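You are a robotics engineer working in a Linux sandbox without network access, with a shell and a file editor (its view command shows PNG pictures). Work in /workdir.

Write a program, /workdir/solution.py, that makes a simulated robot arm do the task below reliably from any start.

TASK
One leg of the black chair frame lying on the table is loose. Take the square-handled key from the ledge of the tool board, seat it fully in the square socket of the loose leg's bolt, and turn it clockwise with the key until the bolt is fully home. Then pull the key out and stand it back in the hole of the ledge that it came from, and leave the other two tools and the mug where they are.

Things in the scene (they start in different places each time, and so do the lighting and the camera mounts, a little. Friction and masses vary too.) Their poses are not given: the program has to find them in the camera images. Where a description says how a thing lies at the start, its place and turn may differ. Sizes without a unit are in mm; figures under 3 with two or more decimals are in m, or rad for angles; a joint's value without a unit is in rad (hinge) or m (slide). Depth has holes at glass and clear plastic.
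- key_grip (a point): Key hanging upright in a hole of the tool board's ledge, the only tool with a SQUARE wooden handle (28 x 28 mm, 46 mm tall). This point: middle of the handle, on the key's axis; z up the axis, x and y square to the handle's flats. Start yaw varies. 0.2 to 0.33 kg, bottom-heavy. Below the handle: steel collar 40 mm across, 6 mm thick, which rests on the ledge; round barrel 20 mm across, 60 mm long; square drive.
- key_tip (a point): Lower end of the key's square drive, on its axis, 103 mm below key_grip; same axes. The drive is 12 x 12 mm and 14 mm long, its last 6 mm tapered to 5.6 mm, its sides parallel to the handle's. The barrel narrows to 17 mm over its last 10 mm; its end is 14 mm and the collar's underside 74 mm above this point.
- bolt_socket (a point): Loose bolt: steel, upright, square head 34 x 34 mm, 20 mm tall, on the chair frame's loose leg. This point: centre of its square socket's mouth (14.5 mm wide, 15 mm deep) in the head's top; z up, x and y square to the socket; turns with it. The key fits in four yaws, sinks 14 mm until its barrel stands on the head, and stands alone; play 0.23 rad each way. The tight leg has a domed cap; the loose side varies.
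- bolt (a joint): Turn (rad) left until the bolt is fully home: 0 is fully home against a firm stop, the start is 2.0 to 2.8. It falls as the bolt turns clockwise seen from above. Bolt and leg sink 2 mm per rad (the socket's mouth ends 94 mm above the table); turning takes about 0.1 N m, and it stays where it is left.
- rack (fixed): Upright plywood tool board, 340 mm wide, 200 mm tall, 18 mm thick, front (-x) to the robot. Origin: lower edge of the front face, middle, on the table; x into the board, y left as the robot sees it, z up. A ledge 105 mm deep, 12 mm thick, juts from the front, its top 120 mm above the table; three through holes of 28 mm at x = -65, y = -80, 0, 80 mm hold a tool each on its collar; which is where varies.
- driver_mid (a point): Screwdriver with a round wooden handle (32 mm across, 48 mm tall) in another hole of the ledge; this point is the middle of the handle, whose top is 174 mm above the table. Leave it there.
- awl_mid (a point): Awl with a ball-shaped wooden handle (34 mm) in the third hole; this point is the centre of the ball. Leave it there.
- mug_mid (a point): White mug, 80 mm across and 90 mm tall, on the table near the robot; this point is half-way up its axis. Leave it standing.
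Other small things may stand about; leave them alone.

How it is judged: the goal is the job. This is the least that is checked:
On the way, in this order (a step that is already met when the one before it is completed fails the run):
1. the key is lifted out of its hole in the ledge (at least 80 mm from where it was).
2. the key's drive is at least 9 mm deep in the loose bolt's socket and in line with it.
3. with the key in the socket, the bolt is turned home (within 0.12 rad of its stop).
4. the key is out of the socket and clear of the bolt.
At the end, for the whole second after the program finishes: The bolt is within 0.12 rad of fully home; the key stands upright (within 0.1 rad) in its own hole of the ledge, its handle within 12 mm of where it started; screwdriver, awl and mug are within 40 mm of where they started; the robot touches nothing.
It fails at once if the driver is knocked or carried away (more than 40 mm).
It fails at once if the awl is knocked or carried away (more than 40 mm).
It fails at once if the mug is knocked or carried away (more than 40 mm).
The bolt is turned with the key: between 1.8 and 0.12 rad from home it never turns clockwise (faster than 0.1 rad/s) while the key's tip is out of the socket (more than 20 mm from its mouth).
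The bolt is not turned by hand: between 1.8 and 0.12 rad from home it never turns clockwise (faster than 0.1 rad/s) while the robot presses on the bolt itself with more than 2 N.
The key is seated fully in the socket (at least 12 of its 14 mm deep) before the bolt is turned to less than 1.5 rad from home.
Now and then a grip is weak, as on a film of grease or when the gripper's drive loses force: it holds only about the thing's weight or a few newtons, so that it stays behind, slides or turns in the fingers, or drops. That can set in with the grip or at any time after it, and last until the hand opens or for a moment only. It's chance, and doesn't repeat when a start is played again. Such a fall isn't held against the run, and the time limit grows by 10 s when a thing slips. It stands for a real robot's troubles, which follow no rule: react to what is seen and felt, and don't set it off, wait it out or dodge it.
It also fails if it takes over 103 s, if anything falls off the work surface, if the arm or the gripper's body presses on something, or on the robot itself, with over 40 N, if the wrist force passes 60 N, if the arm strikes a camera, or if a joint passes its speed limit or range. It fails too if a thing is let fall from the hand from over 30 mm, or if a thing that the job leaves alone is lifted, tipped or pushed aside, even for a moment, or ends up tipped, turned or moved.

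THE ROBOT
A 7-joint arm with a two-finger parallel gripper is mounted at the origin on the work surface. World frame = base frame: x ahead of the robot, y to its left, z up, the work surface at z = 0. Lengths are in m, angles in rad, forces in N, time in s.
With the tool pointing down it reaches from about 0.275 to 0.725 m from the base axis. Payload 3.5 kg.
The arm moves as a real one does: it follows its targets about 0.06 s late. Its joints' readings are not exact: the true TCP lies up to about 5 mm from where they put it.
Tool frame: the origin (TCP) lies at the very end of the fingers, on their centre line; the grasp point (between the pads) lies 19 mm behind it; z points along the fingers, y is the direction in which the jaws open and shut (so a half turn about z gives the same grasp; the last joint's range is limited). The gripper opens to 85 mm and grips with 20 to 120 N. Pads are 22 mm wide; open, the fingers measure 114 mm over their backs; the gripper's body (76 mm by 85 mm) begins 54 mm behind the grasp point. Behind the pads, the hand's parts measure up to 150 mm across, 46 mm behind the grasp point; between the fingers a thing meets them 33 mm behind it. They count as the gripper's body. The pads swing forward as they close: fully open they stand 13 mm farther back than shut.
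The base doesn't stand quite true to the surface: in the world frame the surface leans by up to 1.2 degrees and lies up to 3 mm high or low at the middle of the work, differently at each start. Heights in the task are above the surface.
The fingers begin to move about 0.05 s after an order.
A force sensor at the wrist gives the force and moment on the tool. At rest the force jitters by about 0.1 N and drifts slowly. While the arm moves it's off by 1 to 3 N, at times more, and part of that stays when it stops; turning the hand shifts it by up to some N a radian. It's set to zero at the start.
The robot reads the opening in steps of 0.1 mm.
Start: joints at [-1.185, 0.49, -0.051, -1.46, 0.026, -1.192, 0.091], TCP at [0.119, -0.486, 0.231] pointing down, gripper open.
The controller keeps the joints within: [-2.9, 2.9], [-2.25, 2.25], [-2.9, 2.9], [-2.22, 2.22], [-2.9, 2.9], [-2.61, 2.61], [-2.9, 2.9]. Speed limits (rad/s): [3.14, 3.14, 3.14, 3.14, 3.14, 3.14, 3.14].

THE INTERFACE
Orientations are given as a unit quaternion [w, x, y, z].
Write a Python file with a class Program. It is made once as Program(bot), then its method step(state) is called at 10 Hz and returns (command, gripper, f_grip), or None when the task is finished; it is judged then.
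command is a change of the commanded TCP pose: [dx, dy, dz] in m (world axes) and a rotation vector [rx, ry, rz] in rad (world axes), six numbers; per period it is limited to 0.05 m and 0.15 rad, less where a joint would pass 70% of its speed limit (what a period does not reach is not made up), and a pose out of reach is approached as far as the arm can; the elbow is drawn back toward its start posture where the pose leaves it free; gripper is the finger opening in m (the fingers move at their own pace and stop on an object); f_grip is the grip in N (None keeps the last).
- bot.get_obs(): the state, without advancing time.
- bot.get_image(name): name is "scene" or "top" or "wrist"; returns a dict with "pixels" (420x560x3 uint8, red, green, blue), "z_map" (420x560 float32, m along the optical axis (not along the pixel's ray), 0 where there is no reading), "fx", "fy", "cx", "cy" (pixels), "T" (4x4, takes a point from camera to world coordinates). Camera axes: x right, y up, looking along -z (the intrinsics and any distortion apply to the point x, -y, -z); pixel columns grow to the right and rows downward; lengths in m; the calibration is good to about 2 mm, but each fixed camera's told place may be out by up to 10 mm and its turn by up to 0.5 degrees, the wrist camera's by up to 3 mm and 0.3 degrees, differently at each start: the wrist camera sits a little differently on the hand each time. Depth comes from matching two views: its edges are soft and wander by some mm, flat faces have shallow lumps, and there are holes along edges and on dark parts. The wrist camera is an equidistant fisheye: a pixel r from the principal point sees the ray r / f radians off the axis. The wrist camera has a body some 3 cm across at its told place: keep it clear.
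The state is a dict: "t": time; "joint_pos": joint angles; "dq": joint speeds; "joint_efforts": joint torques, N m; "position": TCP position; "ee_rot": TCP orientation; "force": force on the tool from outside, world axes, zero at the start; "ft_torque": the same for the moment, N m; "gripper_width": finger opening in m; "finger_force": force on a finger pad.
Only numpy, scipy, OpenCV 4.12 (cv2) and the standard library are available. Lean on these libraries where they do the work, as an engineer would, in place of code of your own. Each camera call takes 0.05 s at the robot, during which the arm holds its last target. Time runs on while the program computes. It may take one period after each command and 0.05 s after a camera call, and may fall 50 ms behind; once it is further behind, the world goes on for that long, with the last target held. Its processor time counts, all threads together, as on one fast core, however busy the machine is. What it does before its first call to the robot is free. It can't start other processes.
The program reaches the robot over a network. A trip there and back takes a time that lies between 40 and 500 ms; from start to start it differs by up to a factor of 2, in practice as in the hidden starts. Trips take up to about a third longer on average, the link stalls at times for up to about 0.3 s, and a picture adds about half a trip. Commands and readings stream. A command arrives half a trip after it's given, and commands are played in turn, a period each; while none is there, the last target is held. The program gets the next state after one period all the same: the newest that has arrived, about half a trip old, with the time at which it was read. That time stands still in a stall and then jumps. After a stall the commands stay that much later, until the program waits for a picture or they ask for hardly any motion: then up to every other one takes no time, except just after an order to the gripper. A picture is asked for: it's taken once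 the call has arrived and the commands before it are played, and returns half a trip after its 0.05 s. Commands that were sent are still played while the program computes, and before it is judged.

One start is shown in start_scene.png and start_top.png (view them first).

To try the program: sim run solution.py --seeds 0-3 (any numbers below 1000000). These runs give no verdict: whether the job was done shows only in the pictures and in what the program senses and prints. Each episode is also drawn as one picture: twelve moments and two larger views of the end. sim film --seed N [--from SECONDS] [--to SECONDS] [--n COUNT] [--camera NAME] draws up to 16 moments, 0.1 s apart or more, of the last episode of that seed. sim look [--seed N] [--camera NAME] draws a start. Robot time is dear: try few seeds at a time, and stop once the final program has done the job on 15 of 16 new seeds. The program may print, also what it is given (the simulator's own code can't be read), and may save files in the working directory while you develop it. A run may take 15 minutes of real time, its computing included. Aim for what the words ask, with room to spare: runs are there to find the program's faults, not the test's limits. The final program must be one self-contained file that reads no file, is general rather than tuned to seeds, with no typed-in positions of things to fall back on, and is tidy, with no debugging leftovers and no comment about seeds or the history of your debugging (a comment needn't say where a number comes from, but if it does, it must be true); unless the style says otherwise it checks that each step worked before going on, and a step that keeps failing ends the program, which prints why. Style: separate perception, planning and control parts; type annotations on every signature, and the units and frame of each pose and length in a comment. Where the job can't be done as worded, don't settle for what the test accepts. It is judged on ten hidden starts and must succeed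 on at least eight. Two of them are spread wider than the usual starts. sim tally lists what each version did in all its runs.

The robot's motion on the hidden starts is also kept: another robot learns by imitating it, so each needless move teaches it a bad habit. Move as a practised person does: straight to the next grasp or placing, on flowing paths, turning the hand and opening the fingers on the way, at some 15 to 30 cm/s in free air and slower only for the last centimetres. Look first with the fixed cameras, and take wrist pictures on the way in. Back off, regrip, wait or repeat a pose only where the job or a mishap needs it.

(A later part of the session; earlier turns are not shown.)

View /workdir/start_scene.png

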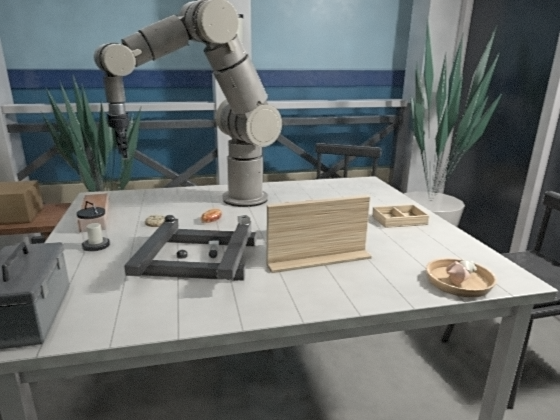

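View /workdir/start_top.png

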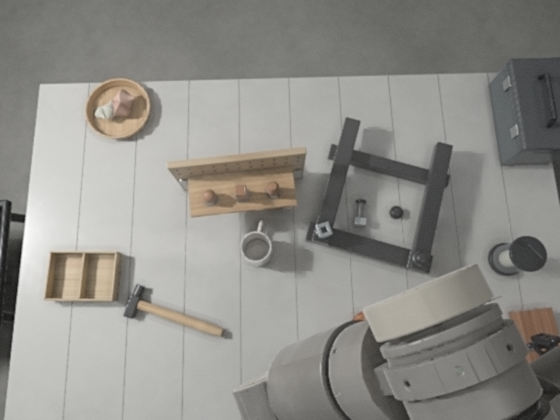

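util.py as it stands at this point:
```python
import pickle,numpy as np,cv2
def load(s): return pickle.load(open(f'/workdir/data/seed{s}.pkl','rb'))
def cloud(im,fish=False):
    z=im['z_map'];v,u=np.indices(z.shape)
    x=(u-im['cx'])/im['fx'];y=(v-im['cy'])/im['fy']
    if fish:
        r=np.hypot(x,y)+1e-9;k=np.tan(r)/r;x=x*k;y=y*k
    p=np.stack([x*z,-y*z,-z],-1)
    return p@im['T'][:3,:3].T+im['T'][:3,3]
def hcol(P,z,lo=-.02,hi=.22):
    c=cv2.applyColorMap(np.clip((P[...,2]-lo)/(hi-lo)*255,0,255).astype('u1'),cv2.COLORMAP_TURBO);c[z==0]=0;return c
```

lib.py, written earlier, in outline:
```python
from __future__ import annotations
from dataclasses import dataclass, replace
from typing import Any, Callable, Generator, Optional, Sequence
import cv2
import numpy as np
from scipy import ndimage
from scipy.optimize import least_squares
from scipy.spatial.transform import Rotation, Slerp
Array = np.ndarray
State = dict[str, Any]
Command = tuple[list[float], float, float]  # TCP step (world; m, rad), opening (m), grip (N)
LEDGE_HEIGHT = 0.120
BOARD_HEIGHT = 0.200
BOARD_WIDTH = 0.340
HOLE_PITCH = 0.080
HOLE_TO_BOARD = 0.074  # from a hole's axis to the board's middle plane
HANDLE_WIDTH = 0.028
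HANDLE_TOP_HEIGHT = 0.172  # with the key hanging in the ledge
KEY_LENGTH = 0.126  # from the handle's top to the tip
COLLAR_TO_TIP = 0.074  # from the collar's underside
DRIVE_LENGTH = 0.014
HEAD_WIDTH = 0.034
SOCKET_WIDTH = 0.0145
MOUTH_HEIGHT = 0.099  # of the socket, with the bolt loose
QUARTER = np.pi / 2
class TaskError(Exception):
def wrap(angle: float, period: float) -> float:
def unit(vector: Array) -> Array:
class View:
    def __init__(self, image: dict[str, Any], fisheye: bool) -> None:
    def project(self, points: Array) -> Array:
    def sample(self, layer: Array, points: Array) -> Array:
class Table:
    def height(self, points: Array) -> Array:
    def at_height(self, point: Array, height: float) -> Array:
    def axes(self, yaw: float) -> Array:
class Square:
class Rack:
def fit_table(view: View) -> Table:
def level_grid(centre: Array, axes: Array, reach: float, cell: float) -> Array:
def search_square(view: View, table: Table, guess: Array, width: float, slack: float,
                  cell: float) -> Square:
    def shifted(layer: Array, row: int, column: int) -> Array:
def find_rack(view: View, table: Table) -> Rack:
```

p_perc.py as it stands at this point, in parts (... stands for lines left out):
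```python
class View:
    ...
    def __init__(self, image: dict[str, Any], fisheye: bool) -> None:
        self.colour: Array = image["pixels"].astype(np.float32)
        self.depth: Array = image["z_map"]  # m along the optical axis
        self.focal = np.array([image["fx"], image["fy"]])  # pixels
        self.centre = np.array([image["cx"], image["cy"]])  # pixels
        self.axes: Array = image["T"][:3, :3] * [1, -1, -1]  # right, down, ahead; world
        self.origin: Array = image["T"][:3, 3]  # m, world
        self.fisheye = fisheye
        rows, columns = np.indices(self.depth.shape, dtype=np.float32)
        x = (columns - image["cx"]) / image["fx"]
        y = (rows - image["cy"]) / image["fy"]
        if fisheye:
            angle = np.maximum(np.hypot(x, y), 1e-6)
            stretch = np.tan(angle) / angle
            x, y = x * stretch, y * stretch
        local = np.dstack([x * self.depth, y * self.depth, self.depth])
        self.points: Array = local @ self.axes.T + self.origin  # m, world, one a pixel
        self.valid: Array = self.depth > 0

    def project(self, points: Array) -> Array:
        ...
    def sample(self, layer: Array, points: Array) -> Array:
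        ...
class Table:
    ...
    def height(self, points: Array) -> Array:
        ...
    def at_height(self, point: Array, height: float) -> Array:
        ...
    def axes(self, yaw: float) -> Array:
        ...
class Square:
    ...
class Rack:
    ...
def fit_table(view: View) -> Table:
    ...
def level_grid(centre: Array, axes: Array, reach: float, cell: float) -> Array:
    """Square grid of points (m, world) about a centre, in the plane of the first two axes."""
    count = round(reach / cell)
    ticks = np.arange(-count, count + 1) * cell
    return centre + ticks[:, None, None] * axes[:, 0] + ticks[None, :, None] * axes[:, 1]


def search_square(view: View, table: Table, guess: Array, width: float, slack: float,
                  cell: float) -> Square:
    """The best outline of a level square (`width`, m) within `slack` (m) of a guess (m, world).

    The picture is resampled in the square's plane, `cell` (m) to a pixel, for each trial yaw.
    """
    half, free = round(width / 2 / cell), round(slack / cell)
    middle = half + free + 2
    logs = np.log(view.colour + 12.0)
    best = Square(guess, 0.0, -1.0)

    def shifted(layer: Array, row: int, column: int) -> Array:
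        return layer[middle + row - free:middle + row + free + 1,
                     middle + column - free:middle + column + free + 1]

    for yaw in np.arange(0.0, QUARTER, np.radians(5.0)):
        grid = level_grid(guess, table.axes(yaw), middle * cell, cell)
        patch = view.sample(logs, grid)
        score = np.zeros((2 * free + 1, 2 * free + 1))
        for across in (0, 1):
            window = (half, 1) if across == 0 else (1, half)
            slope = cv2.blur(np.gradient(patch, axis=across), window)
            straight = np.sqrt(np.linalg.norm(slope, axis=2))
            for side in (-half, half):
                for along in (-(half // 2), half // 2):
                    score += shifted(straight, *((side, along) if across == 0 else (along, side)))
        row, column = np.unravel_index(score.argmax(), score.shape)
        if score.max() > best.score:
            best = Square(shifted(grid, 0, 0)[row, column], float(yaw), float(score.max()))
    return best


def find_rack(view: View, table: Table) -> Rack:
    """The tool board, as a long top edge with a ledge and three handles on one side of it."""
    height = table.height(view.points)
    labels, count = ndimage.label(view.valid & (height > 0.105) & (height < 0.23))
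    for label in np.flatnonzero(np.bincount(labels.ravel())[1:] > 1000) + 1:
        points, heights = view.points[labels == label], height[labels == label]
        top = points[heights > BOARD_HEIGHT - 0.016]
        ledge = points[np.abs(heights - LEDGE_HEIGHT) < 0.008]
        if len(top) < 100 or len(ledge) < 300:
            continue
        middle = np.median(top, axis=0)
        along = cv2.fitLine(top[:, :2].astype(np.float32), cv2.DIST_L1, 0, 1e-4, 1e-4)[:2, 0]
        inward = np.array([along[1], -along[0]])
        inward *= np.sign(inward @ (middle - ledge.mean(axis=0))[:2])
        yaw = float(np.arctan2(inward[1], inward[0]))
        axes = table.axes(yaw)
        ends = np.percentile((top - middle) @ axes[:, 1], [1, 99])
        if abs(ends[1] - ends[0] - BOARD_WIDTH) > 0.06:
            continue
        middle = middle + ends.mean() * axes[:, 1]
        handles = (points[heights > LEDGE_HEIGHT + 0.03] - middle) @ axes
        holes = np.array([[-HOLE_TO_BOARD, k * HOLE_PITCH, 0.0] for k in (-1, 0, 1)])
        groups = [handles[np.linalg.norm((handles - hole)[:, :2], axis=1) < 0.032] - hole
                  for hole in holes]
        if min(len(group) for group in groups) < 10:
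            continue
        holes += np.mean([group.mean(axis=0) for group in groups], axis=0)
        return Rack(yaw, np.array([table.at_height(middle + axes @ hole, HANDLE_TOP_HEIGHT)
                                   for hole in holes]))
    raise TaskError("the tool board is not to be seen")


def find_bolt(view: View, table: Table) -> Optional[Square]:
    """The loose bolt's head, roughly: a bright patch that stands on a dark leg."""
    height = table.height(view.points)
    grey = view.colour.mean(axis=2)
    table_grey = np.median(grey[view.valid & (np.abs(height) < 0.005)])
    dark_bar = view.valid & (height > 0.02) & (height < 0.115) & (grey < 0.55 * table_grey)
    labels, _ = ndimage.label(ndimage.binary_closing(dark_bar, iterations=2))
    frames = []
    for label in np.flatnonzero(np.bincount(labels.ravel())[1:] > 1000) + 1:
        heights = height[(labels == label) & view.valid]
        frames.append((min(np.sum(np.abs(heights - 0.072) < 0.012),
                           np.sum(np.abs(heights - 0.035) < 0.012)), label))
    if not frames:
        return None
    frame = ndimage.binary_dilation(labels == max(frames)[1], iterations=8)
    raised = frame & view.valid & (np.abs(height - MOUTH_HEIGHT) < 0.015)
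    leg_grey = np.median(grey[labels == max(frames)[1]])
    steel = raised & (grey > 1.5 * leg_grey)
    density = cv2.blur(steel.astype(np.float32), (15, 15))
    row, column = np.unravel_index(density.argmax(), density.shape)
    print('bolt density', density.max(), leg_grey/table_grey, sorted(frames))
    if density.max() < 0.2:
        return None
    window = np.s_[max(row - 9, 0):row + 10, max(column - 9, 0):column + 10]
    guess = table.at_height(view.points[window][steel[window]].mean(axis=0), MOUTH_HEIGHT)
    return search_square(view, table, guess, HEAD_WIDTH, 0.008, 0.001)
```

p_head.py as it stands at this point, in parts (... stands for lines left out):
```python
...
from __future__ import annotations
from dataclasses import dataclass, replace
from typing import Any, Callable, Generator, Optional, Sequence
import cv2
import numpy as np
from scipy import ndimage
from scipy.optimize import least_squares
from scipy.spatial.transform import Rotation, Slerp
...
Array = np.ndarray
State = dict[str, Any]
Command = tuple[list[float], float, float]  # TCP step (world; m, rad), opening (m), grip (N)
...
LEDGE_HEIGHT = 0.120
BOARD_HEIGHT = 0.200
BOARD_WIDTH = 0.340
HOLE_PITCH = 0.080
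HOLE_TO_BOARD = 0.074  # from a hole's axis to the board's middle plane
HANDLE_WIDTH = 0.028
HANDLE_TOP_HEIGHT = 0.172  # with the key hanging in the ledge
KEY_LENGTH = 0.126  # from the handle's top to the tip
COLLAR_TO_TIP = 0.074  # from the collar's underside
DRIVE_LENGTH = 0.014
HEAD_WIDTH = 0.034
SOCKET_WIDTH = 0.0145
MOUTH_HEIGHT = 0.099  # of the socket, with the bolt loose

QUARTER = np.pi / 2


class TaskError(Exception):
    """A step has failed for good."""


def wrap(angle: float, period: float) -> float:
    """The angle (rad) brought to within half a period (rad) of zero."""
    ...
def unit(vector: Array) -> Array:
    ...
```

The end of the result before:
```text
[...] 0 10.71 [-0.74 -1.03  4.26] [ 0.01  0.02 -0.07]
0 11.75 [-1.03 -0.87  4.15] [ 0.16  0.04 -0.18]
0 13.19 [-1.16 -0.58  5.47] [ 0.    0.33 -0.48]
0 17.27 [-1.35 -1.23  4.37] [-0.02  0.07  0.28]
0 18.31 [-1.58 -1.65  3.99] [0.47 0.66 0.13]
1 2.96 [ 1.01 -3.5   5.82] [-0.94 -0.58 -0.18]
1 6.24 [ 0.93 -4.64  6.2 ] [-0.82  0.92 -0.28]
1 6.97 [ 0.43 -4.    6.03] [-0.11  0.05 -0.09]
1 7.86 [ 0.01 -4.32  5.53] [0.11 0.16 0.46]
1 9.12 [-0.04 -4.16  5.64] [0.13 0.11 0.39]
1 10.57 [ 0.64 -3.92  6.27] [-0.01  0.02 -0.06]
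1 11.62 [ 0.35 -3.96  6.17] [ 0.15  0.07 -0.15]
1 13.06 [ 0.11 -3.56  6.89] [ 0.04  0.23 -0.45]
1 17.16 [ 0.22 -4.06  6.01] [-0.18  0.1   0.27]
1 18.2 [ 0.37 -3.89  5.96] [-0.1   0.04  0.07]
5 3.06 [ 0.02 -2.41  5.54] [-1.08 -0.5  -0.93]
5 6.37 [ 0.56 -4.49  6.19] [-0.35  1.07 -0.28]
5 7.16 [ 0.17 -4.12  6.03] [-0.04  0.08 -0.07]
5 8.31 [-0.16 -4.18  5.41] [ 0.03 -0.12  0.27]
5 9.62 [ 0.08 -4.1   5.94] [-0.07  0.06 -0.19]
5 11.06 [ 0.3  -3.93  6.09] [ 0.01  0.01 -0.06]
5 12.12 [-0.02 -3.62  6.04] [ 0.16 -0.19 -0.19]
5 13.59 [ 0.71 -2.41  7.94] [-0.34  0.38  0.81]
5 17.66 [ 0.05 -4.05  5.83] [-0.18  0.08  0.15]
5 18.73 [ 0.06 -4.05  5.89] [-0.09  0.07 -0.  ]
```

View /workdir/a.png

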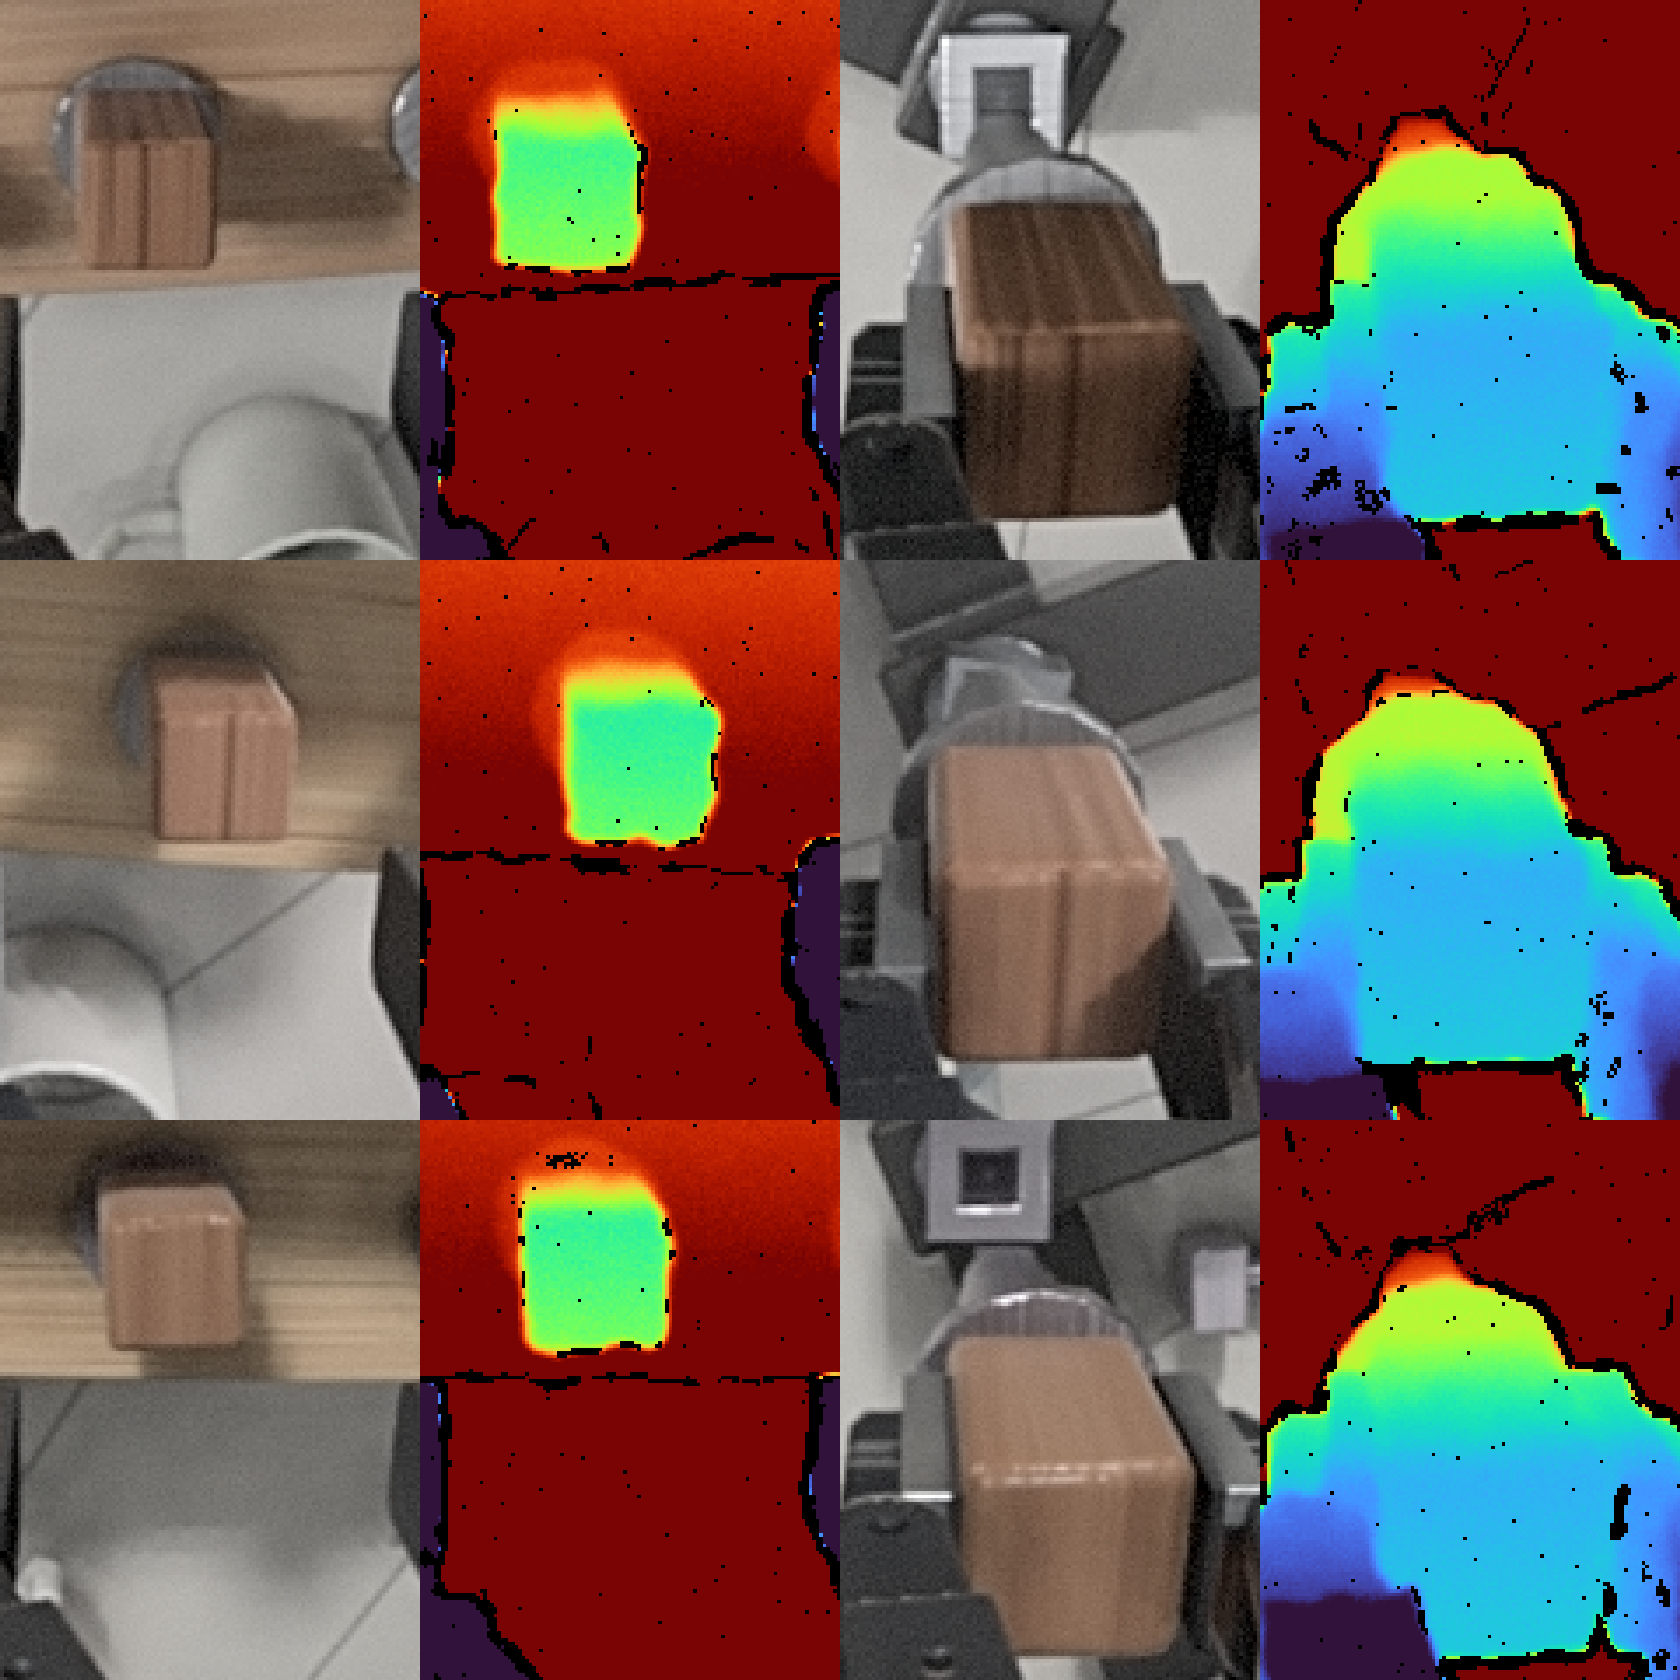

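```bash
cd /workdir; python3 - <<'E'
from util import *
from lib import *
from scipy.spatial.transform import Rotation as R
np.set_printoptions(precision=2,suppress=True,linewidth=200)
rows=[]
for s in range(12):
    d=load(s);o=d['obs'];v=View(d['wrist'],True)
    P=(v.points-o['position'])@R.from_quat(o['ee_rot'],scalar_first=True).as_matrix()*1e3
    m=v.valid&(P[...,2]<10)
    if s<2:
        ims=[d['wrist']['pixels'][240:,:,::-1]*np.uint8(1)]
        ims[0]=(255*(ims[0]/255.)**.5).astype('u1')
        for k,lo,hi in((0,-15,40),(2,-90,0)):
            c=cv2.applyColorMap(np.clip((P[...,k]-lo)/(hi-lo)*255,0,255).astype('u1'),cv2.COLORMAP_TURBO);c[~m]=0;ims.append(c[240:])
        rows.append(np.vstack(ims))
    if s==0:
        p=P[m];pl=np.zeros((500,1120,3),'u1')
        c=cv2.applyColorMap(np.clip((p[:,0]+15)/55*255,0,255).astype('u1')[:,None],cv2.COLORMAP_TURBO)[:,0]
        pl[np.clip((-p[:,2]*5).astype(int),0,499),np.clip((p[:,1]*5+560).astype(int),0,1119)]=c
    p=P[m]
    out=[]
    for sg in(-1,1):
        q=p[(p[:,1]*sg>15)&(p[:,1]*sg<55)&(p[:,2]<-50)&(p[:,2]>-80)&(p[:,0]>12)]
        h,e=np.histogram(q[:,0],np.arange(10,30,.1));out.append(e[ndimage.gaussian_filter1d(h*1.,4).argmax()])
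        q=p[(p[:,1]*sg>30)&(p[:,2]>-32)]
        h,e=np.histogram(q[:,0],np.arange(0,30,.1));out.append(e[ndimage.gaussian_filter1d(h*1.,4).argmax()])
        h,e=np.histogram(q[:,1],np.arange(-60,60,.1));out.append(e[ndimage.gaussian_filter1d(h*1.,4).argmax()])
        out.append(np.percentile(q[:,2],97))
    print(s,np.array(out))
cv2.imwrite('a.png',cv2.resize(np.vstack([np.hstack(rows),pl]),None,fx=1.5,fy=1.5))
for s in (0,1,5):
    L=pickle.load(open(f'data/e{s}.pkl','rb'));v=View(L['im'][0][1],False);t=fit_table(v);r=find_rack(v,t);A=t.axes(r.yaw)
    for n,im,o,p in L['im'][1:]:
        v=View(im,True);P=(v.points-r.tools[1])@A*1e3
        tt=fit_table(v);out=[(tt.up-t.up)*1e3,t.height(tt.at_height(o['position'],0))*1e3]
        m=v.valid&(abs(P[...,2]+52)<8)&(abs(P[...,1])<100)&(P[...,0]>28)&(P[...,0]<50)
        if m.sum()>100:
            out.append(np.median(P[m][:,2]).round(2))
            for y in(-80,80):
                m=v.valid&(P[...,2]>-22)&(np.hypot(P[...,0],P[...,1]-y)<35)&(P[...,2]<10)
                out.append(P[m].mean(0))
        print(s,*out)
E
```

View /workdir/a.png

```text
0 [ 14.6    9.   -42.5    0.4   14.7    8.9   42.4    0.49]
1 [ 14.6    8.9  -45.8   -0.88  14.7    8.4   39.8   -2.23]
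2 [ 13.3    7.4  -43.5   -3.04  13.2    6.8   42.    -1.18]
3 [ 16.1    9.6  -43.5    3.08  16.1   10.3   42.1    1.67]
4 [ 16.5   10.3  -43.6    0.57  16.9   11.    41.6   -2.87]
5 [ 12.6   11.3  -43.1    1.94  17.5   11.3   43.     0.28]
6 [ 15.4   9.2 -43.2   2.6  15.4   9.6  43.    0.3]
7 [ 15.3    9.6  -44.9    2.3   16.     9.7   41.5   -5.33]
8 [ 14.8    8.8  -44.7   -3.12  14.7    8.6   41.    -1.54]
9 [ 15.7    9.8  -42.6    0.91  15.7    9.4   43.2    0.79]
10 [ 14.     8.6  -45.6   -2.05  14.2    8.1   39.9   -3.19]
11 [ 13.2    7.4  -43.2    1.98  13.5    7.5   42.5   -0.04]
0 [-1.41  1.24  0.02] 0.13403054708895426
0 [-0.76  1.69  0.02] -1.3751542850045877 -54.53 [ -3.59 -73.96 -14.79] [-2.49 77.8  -7.02]
0 [-0.71  1.75  0.02] -1.294233989400994 -54.53 [ -3.89 -74.   -14.74] [-2.29 77.81 -7.06]
0 [-0.7   1.63  0.02] -1.6055807569712466 -54.84 [ -3.57 -73.51 -15.02] [-2.67 77.55 -7.15]
0 [-0.75  1.78  0.02] -2.0249356086631844 -55.26 [ -2.98 -72.37 -15.24] [-0.97 76.45 -7.97]
0 [-0.68  1.83  0.02] -1.9966348684113695 -55.22 [ -2.93 -72.5  -15.32] [-1.65 76.37 -8.14]
0 [-0.85  1.65  0.02] -1.7231444451942506 -54.97 [ -3.13 -73.05 -15.18] [-2.16 77.17 -7.55]
0 [-0.9   1.78  0.02] -0.4806198215893381 -53.54 [ -4.66 -74.03 -13.81] [-3.28 78.7  -6.03]
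0 [2.44 1.1  0.01] 0.2844453899690288
0 [2.26 1.   0.  ] -0.01643415918010753
1 [-0.7   9.13  0.03] 6.925268380115184
1 [-2.96 11.02  0.07] 1.807674617110908 -50.58 [ -1.26 -90.9   -3.54] [ -3.33  61.59 -11.49]
1 [-3.24 10.86  0.07] 1.8051153667512678 -50.59 [ -1.44 -91.    -4.11] [ -3.16  61.34 -11.53]
1 [-3.06 10.87  0.07] 2.0548391571673914 -50.53 [ -1.21 -90.76  -3.68] [ -3.22  60.26 -11.79]
1 [-3.16 11.05  0.07] 2.0762209890652605 -50.46 [  1.52 -84.86  -5.4 ] [ -2.43  59.77 -11.89]
1 [-3.26 11.08  0.07] 2.1729470922526826 -50.41 [  0.48 -88.36  -4.55] [ -2.43  59.6  -11.79]
1 [-3.08 11.2   0.07] 2.137351482211468 -50.43 [ -0.76 -89.89  -4.  ] [ -2.96  59.93 -11.68]
1 [-3.11 11.26  0.07] 2.148387954869534 -50.47 [ -2.41 -92.33  -2.72] [ -4.2   61.61 -11.49]
1 [ 1.33 12.63 -0.02] 6.9691464916327055
1 [ 1.27 12.47 -0.02] 6.9477344255633975
5 [-0.96  4.69  0.07] -2.799646750366229 -55.14 [  3.72 -87.22 -14.67] [ 4.37 69.59 -9.25]
5 [-2.22  5.09  0.08] -2.618189048138994 -54.04 [  7.84 -79.22 -13.72] [ 7.87 75.37 -5.61]
5 [-2.39  5.04  0.08] -2.6082955617629087 -54.03 [  7.91 -78.93 -13.7 ] [ 8.09 74.91 -5.53]
5 [-2.36  5.12  0.08] -2.3723039115258575 -53.82 [  8.5  -77.65 -13.36] [ 9.03 74.81 -6.25]
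5 [-2.23  5.47  0.08] -1.9403834128090631 -53.48 [ 14.64 -75.47 -13.88] [10.07 74.16 -6.26]
5 [-2.25  5.46  0.08] -1.9499917522730668 -53.43 [ 14.61 -77.7  -13.64] [10.   74.03 -6.18]
5 [-2.21  5.28  0.08] -2.1475772155392154 -53.64 [  9.39 -76.85 -13.46] [ 9.37 74.53 -5.89]
5 [-2.62  5.33  0.08] -2.8092931713950025 -54.19 [  7.55 -79.43 -13.64] [ 8.18 76.25 -5.69]
5 [-0.78  5.12  0.08] -2.6871330409978835
5 [-0.65  5.16  0.08] -2.4934126293970174
```

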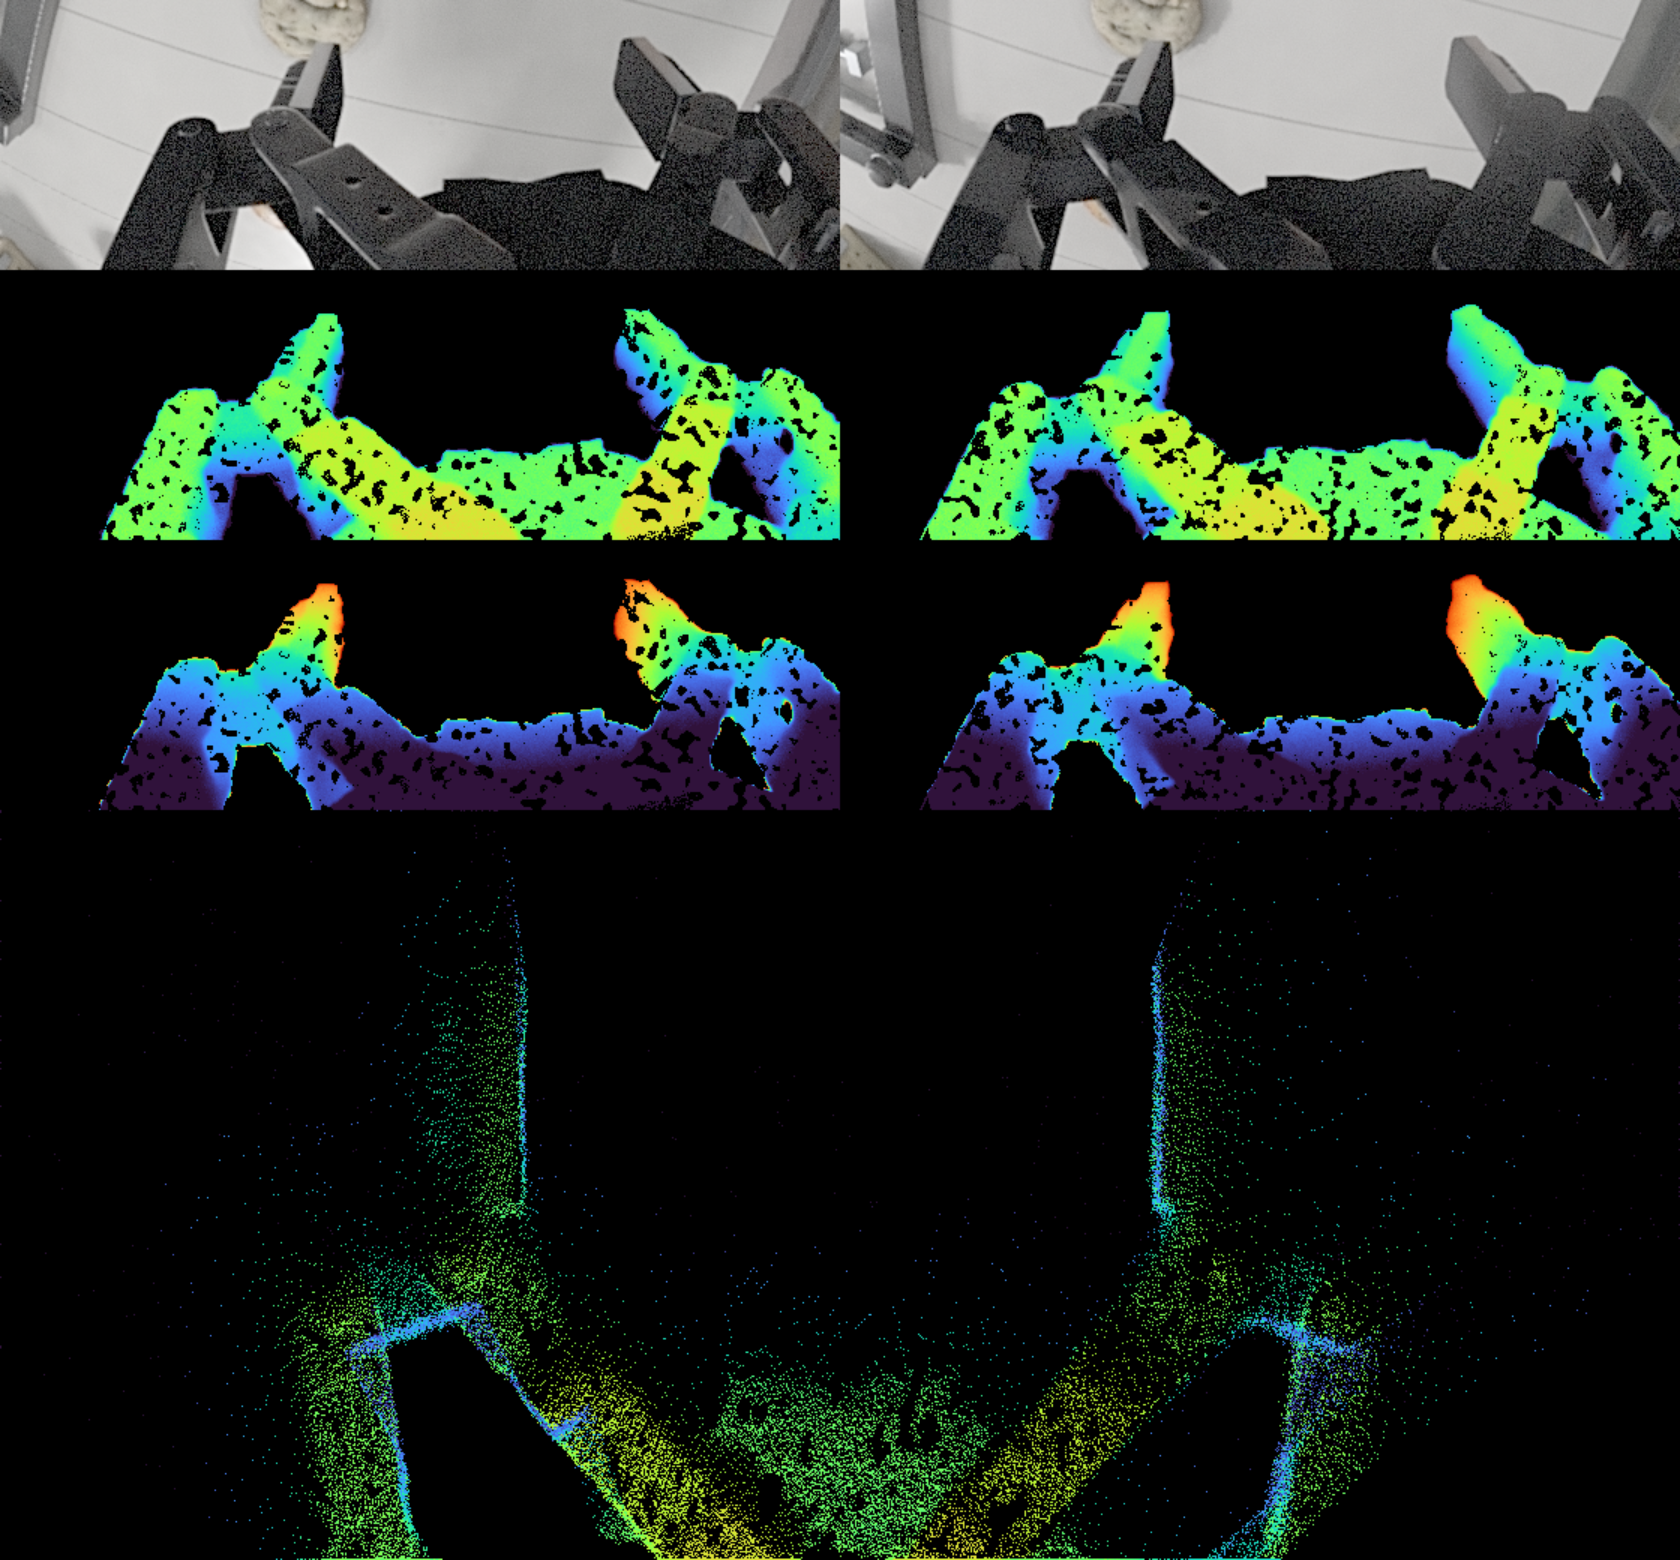

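```bash
cd /workdir; python3 - <<'E'
s=open('p_perc.py').read()
a=s.index('def search_square');b=s.index('def find_rack')
s=s[:a]+'''def search_square(view: View, layer: Array, table: Table, guess: Array, widths: Sequence[float],
                  slack: float, cell: float, yaws: Array = ANY_YAW) -> Square:
    """The best outline of concentric level squares (`widths`, m) near a guess (m, world).

    For each trial yaw (rad) the image layer is resampled in the squares' plane, `cell` (m) to a
    pixel, and straight edges are summed for every centre within `slack` (m) of the guess.
    """
    halves = [round(width / 2 / cell) for width in widths]
    free = round(slack / cell)
    middle = max(halves) + free + 2
    best = Square(guess, 0.0, -1.0)

    def shifted(values: Array, row: int, column: int) -> Array:
        return values[middle + row - free:middle + row + free + 1,
                      middle + column - free:middle + column + free + 1]

    for yaw in yaws:
        grid = level_grid(guess, table.axes(yaw), middle * cell, cell)
        patch = view.sample(layer, grid)
        score = np.zeros((2 * free + 1, 2 * free + 1))
        for across in (0, 1):
            slope = np.gradient(patch, axis=across)
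            for half in halves:
                window = (half | 1, 1) if across == 0 else (1, half | 1)
                edge = np.sqrt(np.linalg.norm(cv2.blur(slope, window), axis=2))
                for side in (-half, half):
                    for along in (-(half // 2), half // 2):
                        score += shifted(edge, *((side, along) if across == 0 else (along, side)))
        if score.max() > best.score:
            row, column = np.unravel_index(score.argmax(), score.shape)
            best = Square(shifted(grid, 0, 0)[row, column], float(yaw), float(score.max()))
    return best


def refine_square(view: View, layer: Array, table: Table, rough: Square,
                  widths: Sequence[float]) -> Square:
    """A finer search about a rough result."""
    yaws = rough.yaw + np.radians([-3.0, -1.5, 0.0, 1.5, 3.0])
    return search_square(view, layer, table, rough.centre, widths, 0.0015, 0.00035, yaws)


'''+s[b:]
s=s.replace('''        self.depth: Array''','''        self.shades: Array = np.log(self.colour + 12.0)  # edges count alike in light and shade
        self.depth: Array''')
s=s.replace("    print('bolt density', density.max(), leg_grey/table_grey, sorted(frames))\n","")
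s=s.replace("return search_square(view, table, guess, HEAD_WIDTH, 0.008, 0.001)","return search_square(view, view.shades, table, guess, BOLT_OUTLINE, 0.008, 0.001)")
s=s.replace('''def find_bolt(''','''def rank_tools(view: View, table: Table, rack: Rack) -> list[Square]:
    """The three handles as seen from afar, the most square and evenly lit top first."""
    ranked = []
    for tool in rack.tools:
        top = search_square(view, view.shades, table, tool, [HANDLE_WIDTH], 0.007, 0.001)
        face = view.sample(view.shades, level_grid(top.centre, table.axes(top.yaw), 0.011, 0.001))
        shading = min(face.mean(axis=2).std(axis=grain).mean() for grain in (0, 1))
        ranked.append(replace(top, score=top.score / np.sqrt(shading + 1e-4)))
    return sorted(ranked, key=lambda top: -top.score)


def find_bolt(''')
s+='''
def measure_bolt(view: View, table: Table, guess: Array) -> Optional[Square]:
    """The socket's mouth in a wrist picture, near a guess (m, world)."""
    guess = table.at_height(guess, MOUTH_HEIGHT)
    rough = search_square(view, view.shades, table, guess, BOLT_OUTLINE, 0.022, 0.001)
    mouth = refine_square(view, view.shades, table, rough, BOLT_OUTLINE)
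    local = (view.points[view.valid] - mouth.centre) @ table.axes(mouth.yaw)
    reach = np.abs(local[:, :2]).max(axis=1)
    rim = local[(reach > 0.010) & (reach < 0.014) & (np.abs(local[:, 2]) < 0.03), 2]
    print('   rim', len(rim), np.percentile(rim, [25, 50, 75]) * 1e3 if len(rim) else 0, rough.score, mouth.score)
    if len(rim) < 60 or abs(np.median(rim)) > 0.006:
        return None
    return mouth


def measure_handle(view: View, table: Table, guess: Array) -> Optional[Square]:
    """The top of the upright key in a wrist picture, near a guess (m, world)."""
    axes = table.axes(0.0)
    local = (view.points - guess) @ axes
    near = view.valid & (np.hypot(local[..., 0], local[..., 1]) < 0.032)
    near &= (np.abs(local[..., 2]) < 0.014) & (view.colour[..., 0] > 1.1 * view.colour[..., 2])
    if near.sum() < 200:
        return None
    level = np.percentile(local[near, 2], 70)
    top = local[near & (np.abs(local[..., 2] - level) < 0.002)]
    guess = guess + axes @ [*top[:, :2].mean(axis=0), np.median(top[:, 2])]
    drop = np.where(view.valid, np.abs((view.points - guess) @ table.up), 1.0)
    relief = cv2.medianBlur(np.minimum(drop / 0.008, 1.0).astype(np.float32), 3)
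    layer = np.dstack([view.shades, relief])
    rough = search_square(view, layer, table, guess, [HANDLE_WIDTH], 0.004, 0.0007)
    face = refine_square(view, layer, table, rough, [HANDLE_WIDTH])
    inner = view.sample(relief, level_grid(face.centre, table.axes(face.yaw), 0.011, 0.001))
    print('   flat', np.mean(inner < 0.2), (face.centre - guess) * 1e3)
    return face if np.mean(inner < 0.2) > 0.85 else None


def measure_mount_error(view: View, tcp: Array, tool_axes: Array) -> Array:
    """How far (m, tool frame) the wrist camera shows the open pads from where they are."""
    local = (view.points[view.valid] - tcp) @ tool_axes
    local = local[(np.abs(local[:, 2] + 0.018) < 0.014) & (np.abs(local[:, 0]) < 0.02)]

    def commonest(values: Array) -> float:
        counts, edges = np.histogram(values, np.arange(-0.06, 0.06, 0.0001))
        return float(edges[ndimage.gaussian_filter1d(counts * 1.0, 4).argmax()]) + 0.00005

    pads = [local[np.abs(local[:, 1] - side * 0.045) < 0.012] for side in (-1, 1)]
    if min(len(pad) for pad in pads) < 100:
        return np.zeros(3)
    edge, middle = np.mean([[commonest(pad[:, 0]), commonest(pad[:, 1])] for pad in pads], axis=0)
    return np.clip([edge - PAD_EDGE_SEEN, middle, 0.0], -0.004, 0.004)


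@dataclass(frozen=True)
class Hold:
    """How the key sits in the hand."""

    top: Array  # m, tool frame: middle of the handle's top
    pitch: float  # rad, turn of the key's axis from tool z about tool y

    @property
    def axis(self) -> Array:
        """Unit vector from handle to tip, tool frame."""
        return np.array([np.sin(self.pitch), 0.0, np.cos(self.pitch)])

    @property
    def tip(self) -> Array:
        """m, tool frame."""
        return self.top + KEY_LENGTH * self.axis


def key_distance(radial: Array, along: Array) -> Array:
    """Signed distance (m) to the key's lengthwise section; m off its axis and down from its top."""
    distances = []
    for radius, start, end in KEY_PROFILE:
        a, b = np.abs(radial) - radius, np.abs(along - (start + end) / 2) - (end - start) / 2
        distances.append(np.hypot(np.maximum(a, 0), np.maximum(b, 0))
                         + np.minimum(np.maximum(a, b), 0))
    return np.min(distances, axis=0)


def measure_hold(view: View, tcp: Array, tool_axes: Array) -> Optional[Hold]:
    """Fit the key's section to the depth readings in the plane midway between the pads."""
    local = (view.points[view.valid] - tcp) @ tool_axes
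    local = local[(np.abs(local[:, 1]) < 0.005) & (np.abs(local[:, 0]) < 0.05)
                  & (local[:, 2] > -0.055) & (local[:, 2] < 0.07)]
    if len(local) < 300:
        return None

    def misfit(pose: Sequence[Array], points: Array) -> Array:
        x, z, pitch = pose
        dx, dz = points[:, 0] - x, points[:, 2] - z
        return key_distance(dx * np.cos(pitch) - dz * np.sin(pitch),
                            dx * np.sin(pitch) + dz * np.cos(pitch))

    trials = np.mgrid[-0.016:0.0161:0.004, -0.05:0.0:0.003, -0.6:0.61:0.15].reshape(3, -1)
    sparse = local[::len(local) // 60]
    costs = np.minimum(np.abs(misfit(trials[..., None], sparse)), 0.004).mean(axis=1)
    fit = least_squares(misfit, trials[:, costs.argmin()], args=(local,), loss="cauchy",
                        f_scale=0.0004, x_scale=[1.0, 1.0, 30.0], max_nfev=40)
    print('   hold', fit.x * [1e3, 1e3, 57.3], np.mean(np.abs(fit.fun) < 0.001), len(local))
    if np.mean(np.abs(fit.fun) < 0.001) < 0.6:
        return None
    return Hold(np.array([fit.x[0], 0.0, fit.x[1]]), float(fit.x[2]))

'''
open('p_perc.py','w').write(s)
h=open('p_head.py').read()
h=h.replace('''
QUARTER = np.pi / 2
''','''BOLT_OUTLINE = (HEAD_WIDTH, SOCKET_WIDTH)
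# Handle, collar and barrel: half width, then start and end down from the handle's top.
KEY_PROFILE = ((0.014, 0.0, 0.046), (0.020, 0.046, 0.052), (0.010, 0.052, 0.112))
PAD_EDGE_SEEN = 0.0092  # tool x of the pads' near edge as the soft depth picture shows it

QUARTER = np.pi / 2
ANY_YAW = np.radians(np.arange(0.0, 90.0, 5.0))
''')
open('p_head.py','w').write(h)
E
cat p_head.py p_perc.py > lib.py; cat > t4.py <<'E'
from util import *
from lib import *
import time
R=Rotation
np.set_printoptions(precision=2,suppress=True,linewidth=200)
def patch(v,t,sq,ws):
    g=level_grid(sq.centre,t.axes(sq.yaw),.03,.00025);p=np.clip(v.sample(v.colour,g),0,255).astype('u1')[...,::-1].copy()
    for w in ws:k=round(w/2/.00025);cv2.rectangle(p,(120-k,120-k),(120+k,120+k),(0,255,0),1)
    return p
rows=[]
for s in range(12):
    d=load(s);o=d['obs'];v=View(d['top'],False);t=fit_table(v);b=find_bolt(v,t);rows.append(patch(v,t,b,BOLT_OUTLINE))
    print(s,measure_mount_error(View(d['wrist'],True),o['position'],R.from_quat(o['ee_rot'],scalar_first=True).as_matrix())*1e3)
for s in (0,1,5):
    d=load(s);o=d['obs'];e=measure_mount_error(View(d['wrist'],True),o['position'],R.from_quat(o['ee_rot'],scalar_first=True).as_matrix())
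    T=np.eye(4);T[:3,:3]=R.from_quat(o['ee_rot'],scalar_first=True).as_matrix();T[:3,3]=o['position'];X=np.linalg.inv(T)@d['wrist']['T']
    L=pickle.load(open(f'data/e{s}.pkl','rb'));v=View(L['im'][0][1],False);t=fit_table(v);r=find_rack(v,t);b=find_bolt(v,t);ks=rank_tools(v,t,r)
    for i,(n,im,o,p) in enumerate(L['im']):
        if i==0: continue
        t0=time.process_time()
        T=im['T']@np.linalg.inv(X);im=dict(im,T=im['T'].copy());im['T'][:3,3]-=T[:3,:3]@e
        v=View(im,True);t=fit_table(v);t1=time.process_time()
        if i in(1,9):
            q=measure_bolt(v,t,b.centre)
            if q:print(s,i,'bolt',q.centre*1e3,np.degrees(q.yaw));rows.append(patch(v,t,q,BOLT_OUTLINE))
        if i in(2,3,4,5,6):
            for k in ks[:3 if i==2 else 1]:
                q=measure_handle(v,t,t.at_height(k.centre,.172))
                if q:
                    print(s,i,'key',q.centre*1e3,np.degrees(q.yaw),(q.centre-T[:3,3])@T[:3,:3]*1e3,t.height(q.centre),t.up@T[:3,:3]*57.3)
                    if i in(2,5):rows.append(patch(v,t,q,[.028]))
        if i>=6: measure_hold(v,T[:3,3],T[:3,:3])
        print('      cpu %.3f %.3f'%(t1-t0,time.process_time()-t1))
while len(rows)%6: rows.append(rows[0]*0)
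cv2.imwrite('a.png',np.vstack([np.hstack(rows[i:i+6]) for i in range(0,len(rows),6)]))
E
OMP_NUM_THREADS=1 python3 t4.py
```

View /workdir/a.png

```text
0 [-0.2  0.   0. ]
1 [-0.5  -2.95  0.  ]
2 [-2.05 -0.7   0.  ]
3 [ 0.8  -0.65  0.  ]
4 [ 1.5  -0.95  0.  ]
5 [2.15 0.   0.  ]
6 [ 0.25 -0.05  0.  ]
7 [ 0.5  -1.65  0.  ]
8 [-0.45 -1.8   0.  ]
9 [0.45 0.35 0.  ]
10 [-0.8 -2.8  0. ]
11 [-1.7 -0.3  0. ]
   rim 414 [-2.56 -2.06 -1.58] 11.82325229048729 8.839182406663895
0 1 bolt [ 460.81 -409.62  102.35] 6.5
      cpu 0.018 0.088
   flat 1.0 [-0.48  0.13  0.  ]
0 2 key [546.08 319.89 181.05] 29.999999999999996 [-4.55 -3.82 62.7 ] 0.1699691192657683 [  0.51  -0.14 -57.3 ]
   flat 0.499054820415879 [ 4.37  0.27 -0.  ]
   flat 0.4820415879017013 [1.67 3.54 0.04]
      cpu 0.015 0.147
   flat 0.994328922495274 [-0.48  0.13  0.  ]
0 3 key [546.03 319.88 181.1 ] 29.999999999999996 [-5.04 -4.93 62.39] 0.16993564482576623 [  0.47  -0.07 -57.3 ]
      cpu 0.012 0.046
   flat 0.998109640831758 [-0.17  0.3   0.  ]
0 4 key [546.28 320.31 180.85] 29.999999999999996 [ 1.64 -0.44 24.76] 0.16998709383831392 [  0.37  -0.06 -57.3 ]
      cpu 0.016 0.054
   flat 0.996219281663516 [-0.83  0.73  0.01]
0 5 key [546.24 320.69 180.39] 29.999999999999996 [  2.01  -0.81 -30.74] 0.16994067883531222 [  0.42  -0.08 -57.3 ]
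      cpu 0.015 0.053
   flat 0.996219281663516 [ 0.4  -1.39 -0.02]
0 6 key [548.02 319.53 180.46] 29.999999999999996 [  2.56   1.03 -30.71] 0.1700016015494191 [  0.5   -0.08 -57.3 ]
   hold [ -0.   -30.83   0.09] 0.6471916454981654 3543
      cpu 0.016 0.068
   hold [ -0.01 -30.82   0.04] 0.6456324861232837 3423
      cpu 0.013 0.035
   hold [  0.23 -30.87  -0.76] 0.891837555287495 2487
      cpu 0.013 0.028
   rim 310 [-2.53 -2.02 -1.47] 10.539053484797478 7.238597087562084
0 9 bolt [ 460.25 -410.66  102.51] 6.5
   hold [  0.2  -30.83  -0.82] 0.8898305084745762 2478
      cpu 0.014 0.122
   hold [  0.36 -30.88  -1.06] 0.8794553464156989 2497
      cpu 0.017 0.036
   rim 430 [-0.54 -0.09  0.49] 9.819661527872086 6.750077813863754
1 1 bolt [ 467.83 -395.11  101.62] 61.49999999999999
      cpu 0.019 0.086
   flat 0.9905482041587902 [ 0.85 -0.61 -0.01]
1 2 key [533.61 263.26 172.19] 53.5 [-5.62 14.   59.28] 0.1716138487576472 [  1.21  -0.54 -57.28]
   flat 0.4952741020793951 [ 3.85 -0.35 -0.06]
   flat 0.4555765595463138 [-0.57  5.75 -0.02]
      cpu 0.014 0.153
   flat 0.994328922495274 [ 0.3  -0.71 -0.  ]
1 3 key [533.2  263.16 172.22] 51.5 [-5.78 13.26 59.35] 0.17163326084243422 [  1.17  -0.55 -57.29]
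      cpu 0.018 0.048
   flat 0.9829867674858223 [ 0.85 -1.17 -0.01]
1 4 key [533.68 262.54 172.21] 50.0 [ 3.34  1.6  26.48] 0.1715456590822338 [  1.1   -0.57 -57.29]
      cpu 0.016 0.050
   flat 0.996219281663516 [ 1.83 -1.08 -0.03]
1 5 key [533.87 263.94 172.3 ] 50.0 [  5.16   0.89 -29.55] 0.1716153590974062 [  1.14  -0.58 -57.29]
      cpu 0.016 0.056
   flat 1.0 [0. 0. 0.]
1 6 key [533.03 265.01 172.4 ] 50.0 [  5.04  -0.77 -29.43] 0.17160698788613304 [  1.22  -0.54 -57.28]
   hold [  2.67 -29.58  -0.83] 0.6526438796377446 3423
      cpu 0.015 0.088
   hold [  2.45 -29.54  -0.35] 0.6499107674003569 3362
      cpu 0.016 0.036
   hold [  2.75 -29.58  -1.17] 0.9020979020979021 2431
      cpu 0.015 0.034
   rim 188 [-23.02 -21.4  -18.85] 5.821341723203659 3.672305829823017
   hold [  2.78 -29.5   -1.11] 0.9043727012668574 2447
      cpu 0.016 0.111
   hold [  2.83 -29.54  -1.3 ] 0.9036885245901639 2440
      cpu 0.017 0.035
   rim 410 [0.33 0.89 1.43] 11.58284080028534 7.80566543340683
5 1 bolt [616.59 -47.2   93.92] 55.0
      cpu 0.014 0.088
   flat 0.9848771266540642 [-0.23  1.07  0.01]
5 2 key [660.66 175.81 171.58] 31.5 [ 1.25  0.27 63.04] 0.17257929612757855 [  0.88  -0.35 -57.29]
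   flat 0.55765595463138 [ 2.64 -1.18 -0.01]
   flat 0.45179584120982985 [2.12 4.9  0.06]
      cpu 0.017 0.151
   flat 0.9848771266540642 [-0.22  1.08  0.01]
5 3 key [660.69 175.62 171.52] 29.999999999999996 [ 1.65 -0.37 63.23] 0.17250876314415137 [  0.84  -0.32 -57.29]
      cpu 0.015 0.053
   flat 1.0 [ 0.96 -0.26 -0.  ]
5 4 key [661.72 174.71 171.84] 31.5 [-3.48 -2.62 25.92] 0.17261792523918418 [  0.79  -0.36 -57.29]
      cpu 0.017 0.042
   flat 0.9886578449905482 [ 0.69 -0.37 -0.  ]
5 5 key [661.54 175.9  172.23] 35.0 [ -2.5   -3.79 -30.37] 0.17255654861439895 [  0.86  -0.35 -57.29]
      cpu 0.010 0.052
   flat 0.9527410207939508 [-0.46 -1.18 -0.01]
5 6 key [665.15 171.89 172.27] 35.0 [ -2.17   1.45 -30.23] 0.1726560566064871 [  0.92  -0.33 -57.29]
   hold [ -4.95 -30.28  -0.21] 0.6126837234621666 3674
      cpu 0.016 0.074
   hold [ -5.16 -30.25   0.19] 0.6208053691275168 3576
      cpu 0.013 0.044
   hold [ -4.65 -30.28  -0.98] 0.898876404494382 2492
      cpu 0.015 0.035
   rim 399 [0.29 0.82 1.25] 12.2669777572155 8.224514603614807
5 9 bolt [617.16 -49.25  93.98] 55.0
   hold [ -4.82 -30.36  -0.68] 0.8974562798092209 2516
      cpu 0.016 0.107
   hold [ -4.58 -30.36  -0.97] 0.8989616613418531 2504
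      cpu 0.012 0.025
```

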